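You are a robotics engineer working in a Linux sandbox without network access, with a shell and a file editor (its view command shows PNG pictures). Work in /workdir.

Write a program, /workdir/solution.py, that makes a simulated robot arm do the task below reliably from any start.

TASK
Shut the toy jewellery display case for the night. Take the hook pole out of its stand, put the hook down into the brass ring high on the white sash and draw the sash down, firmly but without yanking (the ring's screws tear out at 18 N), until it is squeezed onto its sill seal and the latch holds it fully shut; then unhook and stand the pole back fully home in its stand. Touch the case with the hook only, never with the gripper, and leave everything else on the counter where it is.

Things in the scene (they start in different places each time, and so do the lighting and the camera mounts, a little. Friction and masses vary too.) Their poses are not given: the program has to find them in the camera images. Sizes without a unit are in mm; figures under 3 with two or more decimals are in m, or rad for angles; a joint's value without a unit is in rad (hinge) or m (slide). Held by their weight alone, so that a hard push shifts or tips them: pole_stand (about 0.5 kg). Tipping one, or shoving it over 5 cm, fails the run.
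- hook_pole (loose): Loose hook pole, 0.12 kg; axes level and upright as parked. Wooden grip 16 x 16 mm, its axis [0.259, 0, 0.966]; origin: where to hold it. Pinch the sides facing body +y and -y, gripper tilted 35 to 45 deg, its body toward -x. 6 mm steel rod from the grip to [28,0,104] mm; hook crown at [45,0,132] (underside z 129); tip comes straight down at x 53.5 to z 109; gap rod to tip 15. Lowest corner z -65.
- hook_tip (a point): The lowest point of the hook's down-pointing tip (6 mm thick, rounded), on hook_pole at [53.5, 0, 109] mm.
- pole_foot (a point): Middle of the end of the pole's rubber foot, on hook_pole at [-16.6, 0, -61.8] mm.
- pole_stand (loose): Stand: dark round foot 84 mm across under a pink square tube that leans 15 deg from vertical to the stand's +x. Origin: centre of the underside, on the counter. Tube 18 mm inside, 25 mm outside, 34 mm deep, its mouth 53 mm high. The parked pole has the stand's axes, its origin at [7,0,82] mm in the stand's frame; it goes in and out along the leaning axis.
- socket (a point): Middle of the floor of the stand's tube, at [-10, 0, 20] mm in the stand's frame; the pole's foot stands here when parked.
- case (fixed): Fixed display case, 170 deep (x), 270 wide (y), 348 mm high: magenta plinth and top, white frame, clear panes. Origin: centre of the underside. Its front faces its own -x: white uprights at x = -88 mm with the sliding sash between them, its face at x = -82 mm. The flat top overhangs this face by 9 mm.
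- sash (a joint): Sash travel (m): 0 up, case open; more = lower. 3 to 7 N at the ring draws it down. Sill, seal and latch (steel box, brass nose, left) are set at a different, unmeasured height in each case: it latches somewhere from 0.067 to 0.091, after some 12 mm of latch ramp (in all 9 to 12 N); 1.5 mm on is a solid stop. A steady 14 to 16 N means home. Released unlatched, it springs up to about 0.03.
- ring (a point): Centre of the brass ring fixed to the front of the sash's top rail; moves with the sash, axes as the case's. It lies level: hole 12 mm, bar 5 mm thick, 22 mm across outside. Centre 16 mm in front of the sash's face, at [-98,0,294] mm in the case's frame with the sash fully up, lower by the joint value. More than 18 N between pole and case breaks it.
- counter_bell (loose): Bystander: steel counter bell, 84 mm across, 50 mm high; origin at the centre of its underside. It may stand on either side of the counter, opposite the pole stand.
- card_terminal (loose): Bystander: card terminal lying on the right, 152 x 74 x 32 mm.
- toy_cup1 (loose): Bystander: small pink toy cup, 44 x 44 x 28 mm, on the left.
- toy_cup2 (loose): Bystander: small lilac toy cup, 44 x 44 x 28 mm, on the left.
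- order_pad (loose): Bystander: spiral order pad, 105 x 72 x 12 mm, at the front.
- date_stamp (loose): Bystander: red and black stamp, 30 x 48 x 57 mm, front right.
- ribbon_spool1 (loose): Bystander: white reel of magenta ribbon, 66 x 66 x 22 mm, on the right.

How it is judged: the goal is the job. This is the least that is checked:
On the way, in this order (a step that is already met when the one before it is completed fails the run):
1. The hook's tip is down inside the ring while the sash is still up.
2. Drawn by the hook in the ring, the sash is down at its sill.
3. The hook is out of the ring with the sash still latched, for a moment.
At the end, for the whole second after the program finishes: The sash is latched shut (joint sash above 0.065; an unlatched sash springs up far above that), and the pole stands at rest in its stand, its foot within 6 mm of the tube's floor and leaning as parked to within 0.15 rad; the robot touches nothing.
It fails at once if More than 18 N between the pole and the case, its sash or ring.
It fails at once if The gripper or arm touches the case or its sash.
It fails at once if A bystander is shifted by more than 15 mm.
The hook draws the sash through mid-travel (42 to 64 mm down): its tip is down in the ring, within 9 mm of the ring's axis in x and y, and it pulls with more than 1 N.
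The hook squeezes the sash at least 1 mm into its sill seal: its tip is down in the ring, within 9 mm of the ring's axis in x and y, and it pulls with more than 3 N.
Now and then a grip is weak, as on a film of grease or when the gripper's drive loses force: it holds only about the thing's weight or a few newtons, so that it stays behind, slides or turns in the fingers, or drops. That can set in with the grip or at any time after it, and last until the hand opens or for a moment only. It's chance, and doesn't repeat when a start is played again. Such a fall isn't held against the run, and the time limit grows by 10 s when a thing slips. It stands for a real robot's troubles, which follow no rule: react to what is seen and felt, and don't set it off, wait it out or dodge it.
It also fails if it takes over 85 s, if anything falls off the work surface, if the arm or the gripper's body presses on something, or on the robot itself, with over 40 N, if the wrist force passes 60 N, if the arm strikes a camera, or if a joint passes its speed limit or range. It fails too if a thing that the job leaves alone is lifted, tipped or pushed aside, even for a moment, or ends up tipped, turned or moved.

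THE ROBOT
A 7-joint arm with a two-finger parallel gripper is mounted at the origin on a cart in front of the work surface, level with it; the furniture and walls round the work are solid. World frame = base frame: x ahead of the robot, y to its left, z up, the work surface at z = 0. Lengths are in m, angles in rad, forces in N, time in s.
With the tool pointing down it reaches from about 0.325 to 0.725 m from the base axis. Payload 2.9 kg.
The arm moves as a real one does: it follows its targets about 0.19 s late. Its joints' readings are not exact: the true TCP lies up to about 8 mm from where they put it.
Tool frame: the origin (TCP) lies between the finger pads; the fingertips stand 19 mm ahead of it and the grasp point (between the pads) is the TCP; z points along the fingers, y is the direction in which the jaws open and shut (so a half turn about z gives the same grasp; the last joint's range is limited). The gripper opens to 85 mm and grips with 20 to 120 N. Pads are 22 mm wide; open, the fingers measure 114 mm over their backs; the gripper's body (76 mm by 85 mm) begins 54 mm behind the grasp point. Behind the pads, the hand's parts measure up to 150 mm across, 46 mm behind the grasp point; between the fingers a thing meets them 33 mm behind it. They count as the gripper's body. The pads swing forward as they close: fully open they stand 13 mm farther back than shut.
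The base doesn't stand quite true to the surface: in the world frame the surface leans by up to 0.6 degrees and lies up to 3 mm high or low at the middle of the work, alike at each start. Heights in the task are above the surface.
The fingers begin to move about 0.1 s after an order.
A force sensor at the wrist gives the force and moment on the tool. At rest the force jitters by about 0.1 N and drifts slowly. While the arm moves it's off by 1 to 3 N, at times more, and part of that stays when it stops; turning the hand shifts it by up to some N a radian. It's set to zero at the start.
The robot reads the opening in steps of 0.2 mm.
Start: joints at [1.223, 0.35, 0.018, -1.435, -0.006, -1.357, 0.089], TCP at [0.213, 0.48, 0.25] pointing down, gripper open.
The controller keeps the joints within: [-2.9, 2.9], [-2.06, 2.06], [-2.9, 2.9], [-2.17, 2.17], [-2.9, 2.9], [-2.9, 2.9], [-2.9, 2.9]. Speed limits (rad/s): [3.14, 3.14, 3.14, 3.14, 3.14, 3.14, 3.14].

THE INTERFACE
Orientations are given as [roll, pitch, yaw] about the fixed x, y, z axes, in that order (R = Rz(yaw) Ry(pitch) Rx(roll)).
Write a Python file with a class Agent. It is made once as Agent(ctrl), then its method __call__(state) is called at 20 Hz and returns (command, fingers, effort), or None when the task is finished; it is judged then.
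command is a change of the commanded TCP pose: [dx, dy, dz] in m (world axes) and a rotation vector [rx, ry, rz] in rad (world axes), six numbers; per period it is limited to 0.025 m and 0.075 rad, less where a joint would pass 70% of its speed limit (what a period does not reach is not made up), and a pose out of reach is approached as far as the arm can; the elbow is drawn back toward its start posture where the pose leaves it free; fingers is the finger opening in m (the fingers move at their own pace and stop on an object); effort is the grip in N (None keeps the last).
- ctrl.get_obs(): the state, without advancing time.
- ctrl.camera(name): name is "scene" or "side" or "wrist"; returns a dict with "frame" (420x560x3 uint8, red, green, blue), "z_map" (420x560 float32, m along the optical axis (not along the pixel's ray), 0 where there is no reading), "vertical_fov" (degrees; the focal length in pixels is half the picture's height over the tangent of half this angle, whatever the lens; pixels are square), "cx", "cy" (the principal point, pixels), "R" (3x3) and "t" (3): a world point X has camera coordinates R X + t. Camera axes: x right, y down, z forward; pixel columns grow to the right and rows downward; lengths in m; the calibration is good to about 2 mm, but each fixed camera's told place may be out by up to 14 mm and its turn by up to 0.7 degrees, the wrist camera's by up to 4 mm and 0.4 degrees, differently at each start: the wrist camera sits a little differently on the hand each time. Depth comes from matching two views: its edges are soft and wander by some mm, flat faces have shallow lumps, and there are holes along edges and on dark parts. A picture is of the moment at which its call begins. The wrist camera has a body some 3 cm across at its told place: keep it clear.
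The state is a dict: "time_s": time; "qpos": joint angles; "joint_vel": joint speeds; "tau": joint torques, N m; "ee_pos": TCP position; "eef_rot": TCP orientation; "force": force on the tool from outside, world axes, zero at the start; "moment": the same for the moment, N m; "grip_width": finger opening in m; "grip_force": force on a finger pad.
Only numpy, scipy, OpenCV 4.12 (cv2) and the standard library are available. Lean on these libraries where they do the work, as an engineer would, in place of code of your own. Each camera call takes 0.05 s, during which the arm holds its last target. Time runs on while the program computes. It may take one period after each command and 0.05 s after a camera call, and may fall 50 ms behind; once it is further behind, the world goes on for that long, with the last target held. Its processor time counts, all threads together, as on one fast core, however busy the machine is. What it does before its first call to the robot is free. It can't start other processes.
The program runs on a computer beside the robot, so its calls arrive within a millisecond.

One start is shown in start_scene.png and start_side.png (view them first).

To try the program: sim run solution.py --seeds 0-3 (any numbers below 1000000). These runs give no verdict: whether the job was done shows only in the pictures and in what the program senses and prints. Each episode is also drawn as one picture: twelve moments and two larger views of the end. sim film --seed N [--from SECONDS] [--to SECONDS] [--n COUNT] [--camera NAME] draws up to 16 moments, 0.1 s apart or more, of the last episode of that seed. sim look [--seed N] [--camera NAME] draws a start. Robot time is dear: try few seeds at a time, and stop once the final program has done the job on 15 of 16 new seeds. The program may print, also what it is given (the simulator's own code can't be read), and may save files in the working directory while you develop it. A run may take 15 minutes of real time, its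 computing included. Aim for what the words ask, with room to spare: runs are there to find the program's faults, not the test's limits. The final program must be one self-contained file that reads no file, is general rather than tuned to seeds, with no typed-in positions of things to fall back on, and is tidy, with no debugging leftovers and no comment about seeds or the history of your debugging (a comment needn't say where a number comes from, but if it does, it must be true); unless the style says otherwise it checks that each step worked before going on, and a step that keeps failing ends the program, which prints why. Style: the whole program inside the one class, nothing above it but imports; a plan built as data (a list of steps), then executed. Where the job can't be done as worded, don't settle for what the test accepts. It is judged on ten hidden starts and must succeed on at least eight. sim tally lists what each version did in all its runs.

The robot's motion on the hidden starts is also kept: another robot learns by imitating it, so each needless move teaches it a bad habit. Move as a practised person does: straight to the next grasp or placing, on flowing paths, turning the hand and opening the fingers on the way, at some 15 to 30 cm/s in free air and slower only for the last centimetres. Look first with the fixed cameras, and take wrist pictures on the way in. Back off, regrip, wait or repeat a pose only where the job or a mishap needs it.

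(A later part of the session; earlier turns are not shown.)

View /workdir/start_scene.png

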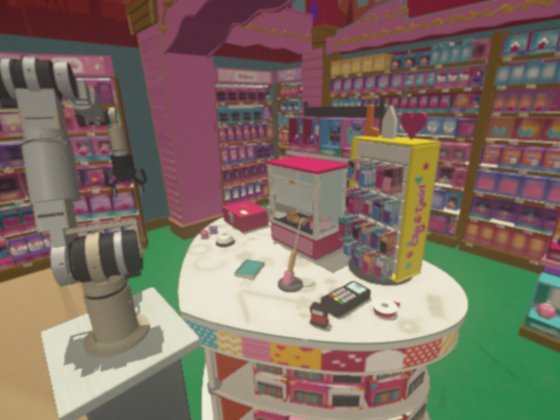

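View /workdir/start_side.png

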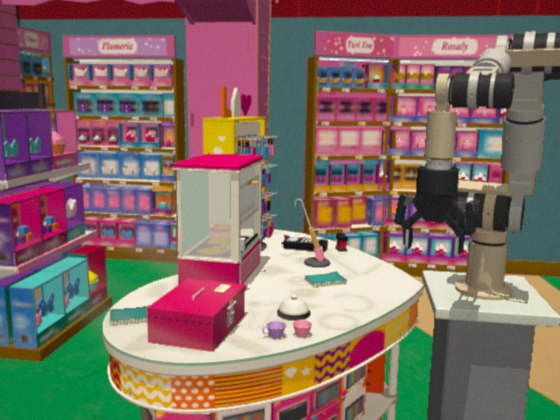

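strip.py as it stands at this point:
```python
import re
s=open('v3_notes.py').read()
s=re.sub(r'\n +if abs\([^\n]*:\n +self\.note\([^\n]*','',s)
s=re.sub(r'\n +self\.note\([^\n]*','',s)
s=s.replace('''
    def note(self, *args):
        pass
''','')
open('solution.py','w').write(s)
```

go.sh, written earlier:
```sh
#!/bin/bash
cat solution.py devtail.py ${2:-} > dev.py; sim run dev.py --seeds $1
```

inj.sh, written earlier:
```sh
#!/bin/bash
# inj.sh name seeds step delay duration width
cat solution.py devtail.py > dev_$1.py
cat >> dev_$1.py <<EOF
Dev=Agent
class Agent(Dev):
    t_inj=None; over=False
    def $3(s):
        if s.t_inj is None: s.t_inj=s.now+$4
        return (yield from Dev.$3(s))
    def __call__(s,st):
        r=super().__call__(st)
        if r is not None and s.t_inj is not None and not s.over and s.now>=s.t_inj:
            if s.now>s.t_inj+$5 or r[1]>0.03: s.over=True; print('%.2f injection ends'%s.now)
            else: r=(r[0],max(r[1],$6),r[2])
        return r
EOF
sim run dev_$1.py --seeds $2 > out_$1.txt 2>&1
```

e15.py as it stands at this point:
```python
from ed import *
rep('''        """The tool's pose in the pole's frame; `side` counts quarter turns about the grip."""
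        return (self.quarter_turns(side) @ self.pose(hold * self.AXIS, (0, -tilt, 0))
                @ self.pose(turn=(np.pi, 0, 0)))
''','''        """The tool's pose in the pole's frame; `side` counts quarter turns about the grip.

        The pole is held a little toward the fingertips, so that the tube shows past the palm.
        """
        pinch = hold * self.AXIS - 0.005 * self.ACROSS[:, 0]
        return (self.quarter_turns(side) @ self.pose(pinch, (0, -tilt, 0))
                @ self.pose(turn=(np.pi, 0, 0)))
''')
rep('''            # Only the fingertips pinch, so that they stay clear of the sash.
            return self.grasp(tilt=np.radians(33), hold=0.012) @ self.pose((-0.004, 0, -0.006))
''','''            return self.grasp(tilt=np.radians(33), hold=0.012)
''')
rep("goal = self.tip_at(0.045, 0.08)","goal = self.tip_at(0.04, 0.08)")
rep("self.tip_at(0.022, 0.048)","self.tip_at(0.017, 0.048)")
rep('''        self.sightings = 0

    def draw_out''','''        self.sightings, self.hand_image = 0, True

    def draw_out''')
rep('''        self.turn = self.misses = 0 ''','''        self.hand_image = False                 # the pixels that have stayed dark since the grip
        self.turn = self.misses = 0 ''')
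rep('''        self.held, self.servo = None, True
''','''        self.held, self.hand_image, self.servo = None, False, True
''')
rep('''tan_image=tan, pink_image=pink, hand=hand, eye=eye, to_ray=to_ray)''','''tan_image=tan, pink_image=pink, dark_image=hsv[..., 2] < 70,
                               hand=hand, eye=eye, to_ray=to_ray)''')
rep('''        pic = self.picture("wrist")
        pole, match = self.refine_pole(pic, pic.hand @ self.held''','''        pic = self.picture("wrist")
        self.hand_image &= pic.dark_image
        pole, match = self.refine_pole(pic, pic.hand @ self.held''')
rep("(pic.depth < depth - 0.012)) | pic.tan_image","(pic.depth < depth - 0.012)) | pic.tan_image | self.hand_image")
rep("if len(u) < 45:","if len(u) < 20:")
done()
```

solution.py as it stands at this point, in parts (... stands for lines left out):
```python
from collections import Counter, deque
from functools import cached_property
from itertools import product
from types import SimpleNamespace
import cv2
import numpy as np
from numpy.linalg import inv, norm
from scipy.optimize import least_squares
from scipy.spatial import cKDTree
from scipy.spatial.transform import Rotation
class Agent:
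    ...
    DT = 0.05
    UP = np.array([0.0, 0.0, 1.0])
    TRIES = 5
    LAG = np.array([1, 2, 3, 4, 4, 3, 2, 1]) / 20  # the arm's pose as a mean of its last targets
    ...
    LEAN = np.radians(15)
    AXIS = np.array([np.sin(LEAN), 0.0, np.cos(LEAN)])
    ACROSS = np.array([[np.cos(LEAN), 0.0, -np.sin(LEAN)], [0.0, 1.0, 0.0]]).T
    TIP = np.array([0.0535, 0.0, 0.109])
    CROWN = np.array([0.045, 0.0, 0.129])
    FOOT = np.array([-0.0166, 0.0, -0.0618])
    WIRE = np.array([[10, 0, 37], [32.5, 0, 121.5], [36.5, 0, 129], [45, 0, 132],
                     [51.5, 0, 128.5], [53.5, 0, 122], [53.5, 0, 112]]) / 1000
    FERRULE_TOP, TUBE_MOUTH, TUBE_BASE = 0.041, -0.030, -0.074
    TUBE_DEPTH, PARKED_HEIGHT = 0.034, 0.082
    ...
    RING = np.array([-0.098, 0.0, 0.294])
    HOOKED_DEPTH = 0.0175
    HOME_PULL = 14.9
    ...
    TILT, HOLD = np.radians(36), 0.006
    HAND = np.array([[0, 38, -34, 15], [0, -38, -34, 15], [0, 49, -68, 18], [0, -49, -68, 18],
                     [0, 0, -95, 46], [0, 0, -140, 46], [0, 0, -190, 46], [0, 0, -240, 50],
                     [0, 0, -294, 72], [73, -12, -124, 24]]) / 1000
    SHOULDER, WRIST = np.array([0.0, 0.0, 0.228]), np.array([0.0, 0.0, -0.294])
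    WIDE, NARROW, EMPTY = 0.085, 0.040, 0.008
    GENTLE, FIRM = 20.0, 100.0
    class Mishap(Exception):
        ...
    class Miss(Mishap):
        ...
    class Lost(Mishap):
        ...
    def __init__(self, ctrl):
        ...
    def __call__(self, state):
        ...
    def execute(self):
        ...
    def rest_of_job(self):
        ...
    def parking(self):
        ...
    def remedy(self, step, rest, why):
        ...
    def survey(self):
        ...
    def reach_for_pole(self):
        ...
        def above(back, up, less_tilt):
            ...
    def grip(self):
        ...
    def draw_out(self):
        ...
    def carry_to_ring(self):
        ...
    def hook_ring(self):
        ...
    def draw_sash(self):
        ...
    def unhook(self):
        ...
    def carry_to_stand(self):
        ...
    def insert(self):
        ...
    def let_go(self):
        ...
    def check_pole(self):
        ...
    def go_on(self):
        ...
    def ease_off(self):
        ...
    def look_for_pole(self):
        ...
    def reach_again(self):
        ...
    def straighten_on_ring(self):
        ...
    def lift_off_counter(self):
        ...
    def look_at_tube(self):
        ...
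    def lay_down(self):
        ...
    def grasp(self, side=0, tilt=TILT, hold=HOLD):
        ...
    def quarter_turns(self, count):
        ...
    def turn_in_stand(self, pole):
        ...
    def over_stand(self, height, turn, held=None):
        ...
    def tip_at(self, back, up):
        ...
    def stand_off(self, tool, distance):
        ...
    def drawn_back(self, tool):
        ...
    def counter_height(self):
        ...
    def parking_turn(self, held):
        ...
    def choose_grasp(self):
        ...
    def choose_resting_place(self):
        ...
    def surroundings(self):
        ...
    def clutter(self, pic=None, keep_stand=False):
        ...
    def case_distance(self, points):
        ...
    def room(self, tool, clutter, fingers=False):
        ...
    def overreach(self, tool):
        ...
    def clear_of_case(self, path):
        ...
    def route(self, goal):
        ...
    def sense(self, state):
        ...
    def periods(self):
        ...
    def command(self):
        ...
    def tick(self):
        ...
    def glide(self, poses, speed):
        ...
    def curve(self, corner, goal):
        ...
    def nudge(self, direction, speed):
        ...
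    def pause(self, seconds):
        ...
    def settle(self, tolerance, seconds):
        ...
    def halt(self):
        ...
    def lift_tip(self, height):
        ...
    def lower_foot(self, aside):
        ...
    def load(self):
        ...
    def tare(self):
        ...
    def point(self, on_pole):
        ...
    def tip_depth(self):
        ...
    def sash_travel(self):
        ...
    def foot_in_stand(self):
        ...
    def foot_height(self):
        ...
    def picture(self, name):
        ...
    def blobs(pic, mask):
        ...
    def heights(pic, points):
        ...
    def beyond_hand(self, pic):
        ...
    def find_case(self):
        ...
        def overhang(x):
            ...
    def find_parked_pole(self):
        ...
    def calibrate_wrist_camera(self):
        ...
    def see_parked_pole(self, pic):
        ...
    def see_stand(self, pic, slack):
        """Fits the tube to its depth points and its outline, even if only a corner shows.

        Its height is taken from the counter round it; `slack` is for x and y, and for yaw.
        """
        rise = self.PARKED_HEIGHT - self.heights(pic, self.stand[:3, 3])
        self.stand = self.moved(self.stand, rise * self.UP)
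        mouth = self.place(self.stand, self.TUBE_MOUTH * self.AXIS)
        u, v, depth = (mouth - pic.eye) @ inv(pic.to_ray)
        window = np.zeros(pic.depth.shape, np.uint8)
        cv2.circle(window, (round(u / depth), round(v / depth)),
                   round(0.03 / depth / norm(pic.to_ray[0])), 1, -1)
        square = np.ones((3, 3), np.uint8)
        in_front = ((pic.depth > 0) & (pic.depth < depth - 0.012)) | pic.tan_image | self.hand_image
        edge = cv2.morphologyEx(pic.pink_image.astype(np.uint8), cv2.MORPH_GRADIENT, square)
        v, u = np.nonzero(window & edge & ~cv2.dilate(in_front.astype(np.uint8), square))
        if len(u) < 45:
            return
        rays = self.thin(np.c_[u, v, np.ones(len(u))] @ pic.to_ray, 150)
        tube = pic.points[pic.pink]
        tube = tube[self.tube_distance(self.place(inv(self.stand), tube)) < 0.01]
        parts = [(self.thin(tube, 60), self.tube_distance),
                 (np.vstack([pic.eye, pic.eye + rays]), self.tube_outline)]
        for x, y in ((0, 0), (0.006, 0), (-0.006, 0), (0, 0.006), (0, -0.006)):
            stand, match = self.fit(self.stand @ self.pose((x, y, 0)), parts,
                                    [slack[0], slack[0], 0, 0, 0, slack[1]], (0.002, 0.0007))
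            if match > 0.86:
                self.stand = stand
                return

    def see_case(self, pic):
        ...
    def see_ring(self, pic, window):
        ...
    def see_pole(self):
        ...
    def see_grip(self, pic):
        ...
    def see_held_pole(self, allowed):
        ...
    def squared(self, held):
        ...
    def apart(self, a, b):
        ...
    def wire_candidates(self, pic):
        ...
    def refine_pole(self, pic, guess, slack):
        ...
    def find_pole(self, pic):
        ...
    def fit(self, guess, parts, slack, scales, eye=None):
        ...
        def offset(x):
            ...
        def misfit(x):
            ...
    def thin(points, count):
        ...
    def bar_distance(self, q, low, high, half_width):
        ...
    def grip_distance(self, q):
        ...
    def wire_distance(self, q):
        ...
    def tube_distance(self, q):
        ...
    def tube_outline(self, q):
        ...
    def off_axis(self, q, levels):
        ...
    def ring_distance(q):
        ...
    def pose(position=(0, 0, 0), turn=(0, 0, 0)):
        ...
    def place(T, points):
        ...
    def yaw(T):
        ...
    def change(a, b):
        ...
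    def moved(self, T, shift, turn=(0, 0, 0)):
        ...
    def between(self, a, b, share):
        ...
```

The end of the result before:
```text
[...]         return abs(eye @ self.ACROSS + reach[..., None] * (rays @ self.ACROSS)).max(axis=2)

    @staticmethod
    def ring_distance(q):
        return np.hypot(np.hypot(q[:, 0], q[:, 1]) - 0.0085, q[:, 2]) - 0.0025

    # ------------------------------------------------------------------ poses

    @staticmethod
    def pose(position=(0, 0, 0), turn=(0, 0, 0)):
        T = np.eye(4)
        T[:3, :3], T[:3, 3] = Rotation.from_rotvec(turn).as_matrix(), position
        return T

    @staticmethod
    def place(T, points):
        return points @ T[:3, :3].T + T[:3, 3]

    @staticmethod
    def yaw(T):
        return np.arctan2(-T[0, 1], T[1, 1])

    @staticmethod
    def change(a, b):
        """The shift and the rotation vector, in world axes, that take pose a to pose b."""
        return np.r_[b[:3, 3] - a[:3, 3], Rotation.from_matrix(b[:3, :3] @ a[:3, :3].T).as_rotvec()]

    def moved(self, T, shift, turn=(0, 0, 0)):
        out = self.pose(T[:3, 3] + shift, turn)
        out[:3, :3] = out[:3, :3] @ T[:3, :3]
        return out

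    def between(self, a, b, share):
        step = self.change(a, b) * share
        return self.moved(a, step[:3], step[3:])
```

```bash
cd /workdir && sed -n 805,918p v3_notes.py; cat ov6.py; cat go.sh inj.sh ed.py
```

```text
        eye = -cam["t"] @ cam["R"] - wrist * self.camera_offset * hand[:3, 1]
        hsv = cv2.cvtColor(cam["frame"], cv2.COLOR_RGB2HSV)
        tan = cv2.inRange(hsv, (8, 80, 30), (27, 255, 255)) > 0
        pink = cv2.medianBlur(cv2.inRange(hsv, (145, 38, 30), (180, 255, 255))
                              | cv2.inRange(hsv, (0, 45, 30), (3, 255, 255)), 3) > 0
        good, stride = depth > 0, 2 if wrist else 1
        if wrist:
            step = cv2.morphologyEx(depth, cv2.MORPH_GRADIENT, np.ones((3, 3)))
            good &= step < 0.003 + 0.03 * depth
        good = good[::stride, ::stride]
        v, u = np.array(np.nonzero(good)) * stride
        points = np.c_[u, v, np.ones(len(u))] @ to_ray * depth[v, u, None] + eye
        return SimpleNamespace(points=points, tan=tan[v, u], pink=pink[v, u], sat=hsv[v, u, 1],
                               counter=np.zeros(len(u), bool), good=good, depth=depth,
                               tan_image=tan, pink_image=pink, dark_image=hsv[..., 2] < 70,
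                               hand=hand, eye=eye, to_ray=to_ray)

    @staticmethod
    def blobs(pic, mask):
        """The points of the mask's connected regions, largest first."""
        image = np.zeros(pic.good.shape, np.uint8)
        image[pic.good] = mask
        _, labels, stats, _ = cv2.connectedComponentsWithStats(image)
        labels, sizes, points = labels[pic.good][mask], stats[:, cv2.CC_STAT_AREA], pic.points[mask]
        return [points[labels == k] for k in np.argsort(-sizes) if k and sizes[k] >= 15]

    @staticmethod
    def heights(pic, points):
        """The points' heights above the counter as this picture shows it."""
        x, y, z = pic.points.T
        pale = (abs(z) < 0.04) & (x > 0.2) & (np.hypot(x, y) < 0.8) & (pic.sat < 60)
        flat = pic.points[pale][::8]
        if len(flat) < 50:
            return points[..., 2]
        basis = np.c_[flat[:, :2], np.ones(len(flat))]
        keep = abs(flat[:, 2] - np.median(flat[:, 2])) < 0.015
        for band in (0.008, 0.004, 0.003, 0.003):
            plane = np.linalg.lstsq(basis[keep], flat[keep, 2], rcond=None)[0]
            keep = abs(basis @ plane - flat[:, 2]) < band
        return points[..., 2] - points[..., :2] @ plane[:2] - plane[2]

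    def beyond_hand(self, pic):
        x, _, z = self.place(inv(pic.hand), pic.points).T
        return (z > 0.024) | ((x > 0.022) & (z > -0.05)) | (x > 0.045)

    def find_case(self):
        """Fits the case's outline round the points of its magenta top."""
        tops = []
        for pic in self.views:
            x, y, z = pic.points.T
            mask = pic.pink & (pic.sat > 130) & (abs(z - 0.345) < 0.012) & (np.hypot(x, y) < 1.0)
            tops += self.blobs(pic, mask)[:1]
        if not tops:
            raise self.Miss("the case is not in sight")
        top = np.vstack([self.thin(points[:, :2], 300) for points in tops])

        def overhang(x):
            q = (top - x[:2]) @ Rotation.from_euler("z", x[2]).as_matrix()[:2, :2]
            return np.maximum(abs(q) - [0.085, 0.135], 0).ravel()

        x = least_squares(overhang, np.r_[np.median(top, axis=0), 0], loss="cauchy", f_scale=0.01).x
        return self.pose((x[0], x[1], 0), self.UP * x[2])

    def find_parked_pole(self):
        """Looks for something wooden that stands free on something pink."""
        found = []
        for pic in self.views:
            x, y, z = pic.points.T
            near = (x > 0.2) & (np.hypot(x, y) < 0.8)
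            tube = pic.points[near & pic.pink & (z > 0.02) & (z < 0.055)]
            high = pic.points[near & (z > 0.07) & (z < 0.3)]
            for grip in self.blobs(pic, near & pic.tan & (z > 0.05) & (z < 0.135)):
                middle = np.median(grip, axis=0)
                reach = norm(high[:, :2] - middle[:2], axis=1)
                crowd = np.sum((reach > 0.04) & (reach < 0.07))
                below = np.sum(norm(tube[:, :2] - middle[:2], axis=1) < 0.035)
                if below > 15 and grip[:, 2].min() < 0.065:
                    found.append((min(below, len(grip)) / (10 + crowd), middle))
        if not found:
            raise self.Miss("the pole is not in sight")
        best = max(found, key=lambda item: item[0])[1]
        middle = np.mean([m for _, m in found if norm(m - best) < 0.05], axis=0)
        return self.pose((middle[0], middle[1], self.PARKED_HEIGHT))

    def calibrate_wrist_camera(self):
        """Finds the camera's sideways error from the open pads, which lie evenly about the TCP."""
        pic = self.picture("wrist")
        x, y, z = self.place(inv(pic.hand), pic.points).T
        pads = (abs(x) < 0.008) & (z > -0.025) & (z < 0)
        half = self.state["grip_width"] / 2
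        faces = [y[pads & (abs(y - side) < 0.009)] for side in (half, -half)]
        if min(map(len, faces)) > 15:
            self.camera_offset += np.mean([np.median(face) for face in faces])

    def see_parked_pole(self, pic):
        """Fits the pole and its tube together, starting from the fixed cameras' rough place."""
        q = self.place(inv(self.pole), pic.points)
        near = (norm(q[:, :2], axis=1) < 0.09) & (q[:, 2] > -0.06) & (q[:, 2] < 0.15)
        near &= self.beyond_hand(pic)
        points, q, tan, pink = pic.points[near], q[near], pic.tan[near], pic.pink[near]
        grip = tan & (q[:, 2] < 0.055)
        if grip.sum() < 25:
            raise self.Mishap("the wrist camera does not see the pole")
        shift = np.r_[np.median(q[grip, :2], axis=0) + [0.003, 0], 0]
        off = norm((q - shift) @ self.ACROSS, axis=1)
        parts = [(points[grip & (off < 0.025)], self.grip_distance),
                 (points[~tan & ~pink & (q[:, 2] > 0.05) & (off < 0.05)], self.wire_distance),
                 (points[pink & (q[:, 2] < -0.015) & (off < 0.03)], self.tube_distance)]
        # Start from behind the points, so that the shapes settle on them with their near sides.
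        self.pole, match = self.fit(self.pole @ self.pose(shift + [0.004, 0, 0], (0, 0.07, 0)),
                                    [(self.thin(points, 70), shape) for points, shape in parts],
                                    [0.01, 0.01, 0.01, 0.003, 0.03, 0.3], (0.004, 0.001))
        self.note("rough", self.pole, match)
        mouth = self.TUBE_MOUTH * self.AXIS
from ov import *
ims=[]
for key,ks in (('ec4e',(17,18,19)),('ec4e',(20,21,22,23)),('4fce',(18,19,20)),('3754',(25,26,27)),('2046',(23,24,25)),('f31b',(23,24,25)),('b16f',(21,22,23)),('f1f1',(18,19,20))):
    a,pic,pics,notes=setup(key); out=[]; s0=a.stand
    a.note=lambda n,T=None,s=0: out.append((((T-s0)[:2,3]*1e3).round(1).tolist(),np.round(s,2).tolist())) if n=='stand' else 0
    a.hand_image=True
    for k in range(ks[0]-7,ks[0]): a.hand_image&=pic(k).dark_image
    for k in ks:
        p=pic(k); a.hand_image&=p.dark_image; a.see_stand(p,(.003,.01))
    S=a.stand; print(key,out)
    f=pics[k][1]['frame'].copy(); f[a.hand_image]=f[a.hand_image]*[1,1,0]+[0,0,70]
    ims.append(draw(a,p,f,[(S,box(a,-.03,-.03,.009)+box(a,-.074,-.03,.0125),(0,255,255))],a.place(S,a.TUBE_MOUTH*a.AXIS-[0,0,.02]),Z=5,R=50))
save('a.png',np.vstack([np.hstack(ims[:4]),np.hstack(ims[4:])]))
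#!/bin/bash
cat v3_notes.py devtail.py ${2:-} > dev.py; sim run dev.py --seeds $1
#!/bin/bash
# inj.sh name seeds step delay duration width
cat v3_notes.py devtail.py > dev_$1.py
cat >> dev_$1.py <<EOF
Dev=Agent
class Agent(Dev):
    t_inj=None; over=False
    def $3(s):
        if s.t_inj is None: s.t_inj=s.now+$4
        return (yield from Dev.$3(s))
    def __call__(s,st):
        r=super().__call__(st)
        if r is not None and s.t_inj is not None and not s.over and s.now>=s.t_inj:
            if s.now>s.t_inj+$5 or r[1]>0.03: s.over=True; print('%.2f injection ends'%s.now)
            else: r=(r[0],max(r[1],$6),r[2])
        return r
EOF
sim run dev_$1.py --seeds $2 > out_$1.txt 2>&1
s=open('/workdir/v3_notes.py').read()
def cut(a,b,new):
    global s
    i=s.index(a); j=s.index(b,i) if b else len(s); s=s[:i]+new+s[j:]
def rep(a,b,n=1):
    global s
    assert s.count(a)>=1,a
    assert n==0 or s.count(a)==n,(a,s.count(a))
    s=s.replace(a,b)
def done(): open('/workdir/v3_notes.py','w').write(s)
```

```bash
cd /workdir && python3 - <<'E'
from ed import *
rep("if len(u) < 20:","if len(u) < 45:")
done()
E
python3 strip.py; python3 -m pyflakes solution.py; awk 'length>100' solution.py; ./go.sh 113,115 > o.txt 2>&1; grep -v held o.txt | cut -c1-170
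```

```text
seed 113: ran (21.53 s, 0.28 s of it while the program computed)
  peaks (forces smoothed over 0.04 s; joint_speed as a share of its limit): {'wrist_N': 12.91, 'joint_speed': 0.51}
  printed:
    0.28 case [685.   22.2   0. ] [0.  0.  0.4] 0 pic 2 cpu 7
    0.28 pole [ 501.3 -152.    82. ] [0. 0. 0.] 0 pic 2 cpu 11
    3.12 rough [ 506.2 -147.4   88.5] [0.2 3.9 3. ] 0.98 pic 3 cpu 51
    3.52 stand [ 502.  -149.2   88.1] [0.  0.  3.7] [  0.99 273.   138.  ] pic 4 cpu 39
    3.52 parked [ 505.9 -147.2   88.2] [0.2 3.9 3.5] 0.96 pic 4 cpu 55
    6.33 ring [610.2  12.4 284.1] [0.  0.  0.4] [  1. 179.] pic 7 cpu 35
    6.92 ring [609.9  12.7 284. ] [0.  0.  0.4] [  0.99 181.  ] pic 8 cpu 39
    8.07 tip [0.2 1.  0.2] [-0.1 -0.   0.1] 0 pic 9 cpu 53
    8.88 bearing 0.0185
    13.22 home 0.0737 pull 14.2
    13.2 s: sash home, 74 mm down, at 14.2 N
    14.38 ring points 511 tip -0.0282
    16.12 stand [ 505.1 -151.5   88.4] [0.  0.  3.7] [ 0.67 83.   18.  ] pic 18 cpu 67
    16.12 stand [ 506.5 -151.3   88.4] [0.  0.  3.7] [ 0.64 83.   18.  ] pic 18 cpu 91
    16.12 stand [ 495.9 -151.9   88.4] [0.  0.  3.7] [ 0.46 83.   18.  ] pic 18 cpu 107
    16.12 stand [ 499.7 -144.4   88.4] [0.  0.  3.6] [ 1. 83. 18.] pic 18 cpu 131
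    16.66 stand [ 500.9 -144.5   88.3] [0.  0.  3.5] [ 0.99 66.   20.  ] pic 19 cpu 51
    17.86 foot [ 0.3  0.4 -0.1] [0. 0. 0.] 0 pic 19 cpu 115
    17.91 foot [ 0.3  0.6 -0.1] [0. 0. 0.] 0 pic 19 cpu 117
    19.06 touch 0.0004
    20.11 case [710.8  13.4   0. ] [0.  0.  1.8] 0.99 pic 20 cpu 15
    20.11 search [ 505.  -144.6   88.5] [-0.9  3.8  6.1] 0.68 pic 20 cpu 123
    20.11 found [ 505.  -144.2   88.5] [-0.9  3.8  5.7] 0 pic 20 cpu 143
    20.11 foot [ 0.1 -1.7  1.5] [0. 0. 0.] 0 pic 20 cpu 143
    20.1 s: the sash is latched and the pole is back in its stand.
    saved ec4e77
seed 115: ran (22.7 s, 0.3 s of it while the program computed)
  peaks (forces smoothed over 0.04 s; joint_speed as a share of its limit): {'wrist_N': 14.1, 'joint_speed': 0.27}
  printed:
    0.28 case [731.7  52.1   0. ] [0.  0.  6.5] 0 pic 2 cpu 7
    0.28 pole [ 471.2 -213.7   82. ] [0. 0. 0.] 0 pic 2 cpu 7
    3.38 rough [ 479.2 -204.2   84.1] [-0.6  3.5 -8.7] 0.98 pic 3 cpu 47
    3.83 stand [ 475.6 -203.8   84.6] [ 0.   0.  -9.1] [  0.99 294.   155.  ] pic 4 cpu 35
    3.83 parked [ 479.1 -204.3   84.3] [ 0.   3.5 -9. ] 0.99 pic 4 cpu 51
    6.92 ring [642.5  47.8 285.4] [0.  0.  6.5] [  1. 173.] pic 7 cpu 39
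    7.42 ring [642.1  48.1 284.4] [0.  0.  6.5] [  1. 212.] pic 8 cpu 43
    8.88 tip [-0.3  0.8 -0.3] [-0.   0.   0.1] 0 pic 9 cpu 68
    9.68 bearing 0.0182
    13.78 home 0.0726 pull 14.8
    13.8 s: sash home, 73 mm down, at 14.8 N
    14.93 ring points 467 tip -0.0277
    17.07 stand [ 478.2 -207.    84.6] [ 0.   0.  -9.1] [ 0.67 50.   10.  ] pic 19 cpu 59
    17.07 stand [ 477.6 -200.3   84.6] [ 0.   0.  -9.1] [ 0.98 50.   10.  ] pic 19 cpu 103
    17.48 stand [ 475.8 -200.    84.6] [ 0.   0.  -9.2] [ 1. 77. 12.] pic 20 cpu 51
    18.98 foot [ 0.1 -0.1 -0. ] [0. 0. 0.] 0 pic 20 cpu 128
    20.18 touch -0.0003
    21.23 case [742.5  59.5   0. ] [0.  0.  5.5] 1.0 pic 21 cpu 11
    21.23 search [ 479.6 -200.7   84.4] [-0.6  3.5 -7.9] 0.81 pic 21 cpu 207
    21.23 found [ 479.6 -200.7   84.5] [-0.6  3.5 -7.9] 0 pic 21 cpu 227
    21.23 foot [ 0.1 -1.1  1. ] [0. 0. 0.] 0 pic 21 cpu 227
    21.2 s: the sash is latched and the pole is back in its stand.
    saved 4fce50
seed 113 drawn, picture: /workdir/pics/film_77_113.png
seed 115 drawn, picture: /workdir/pics/film_77_115.png
2 run
```

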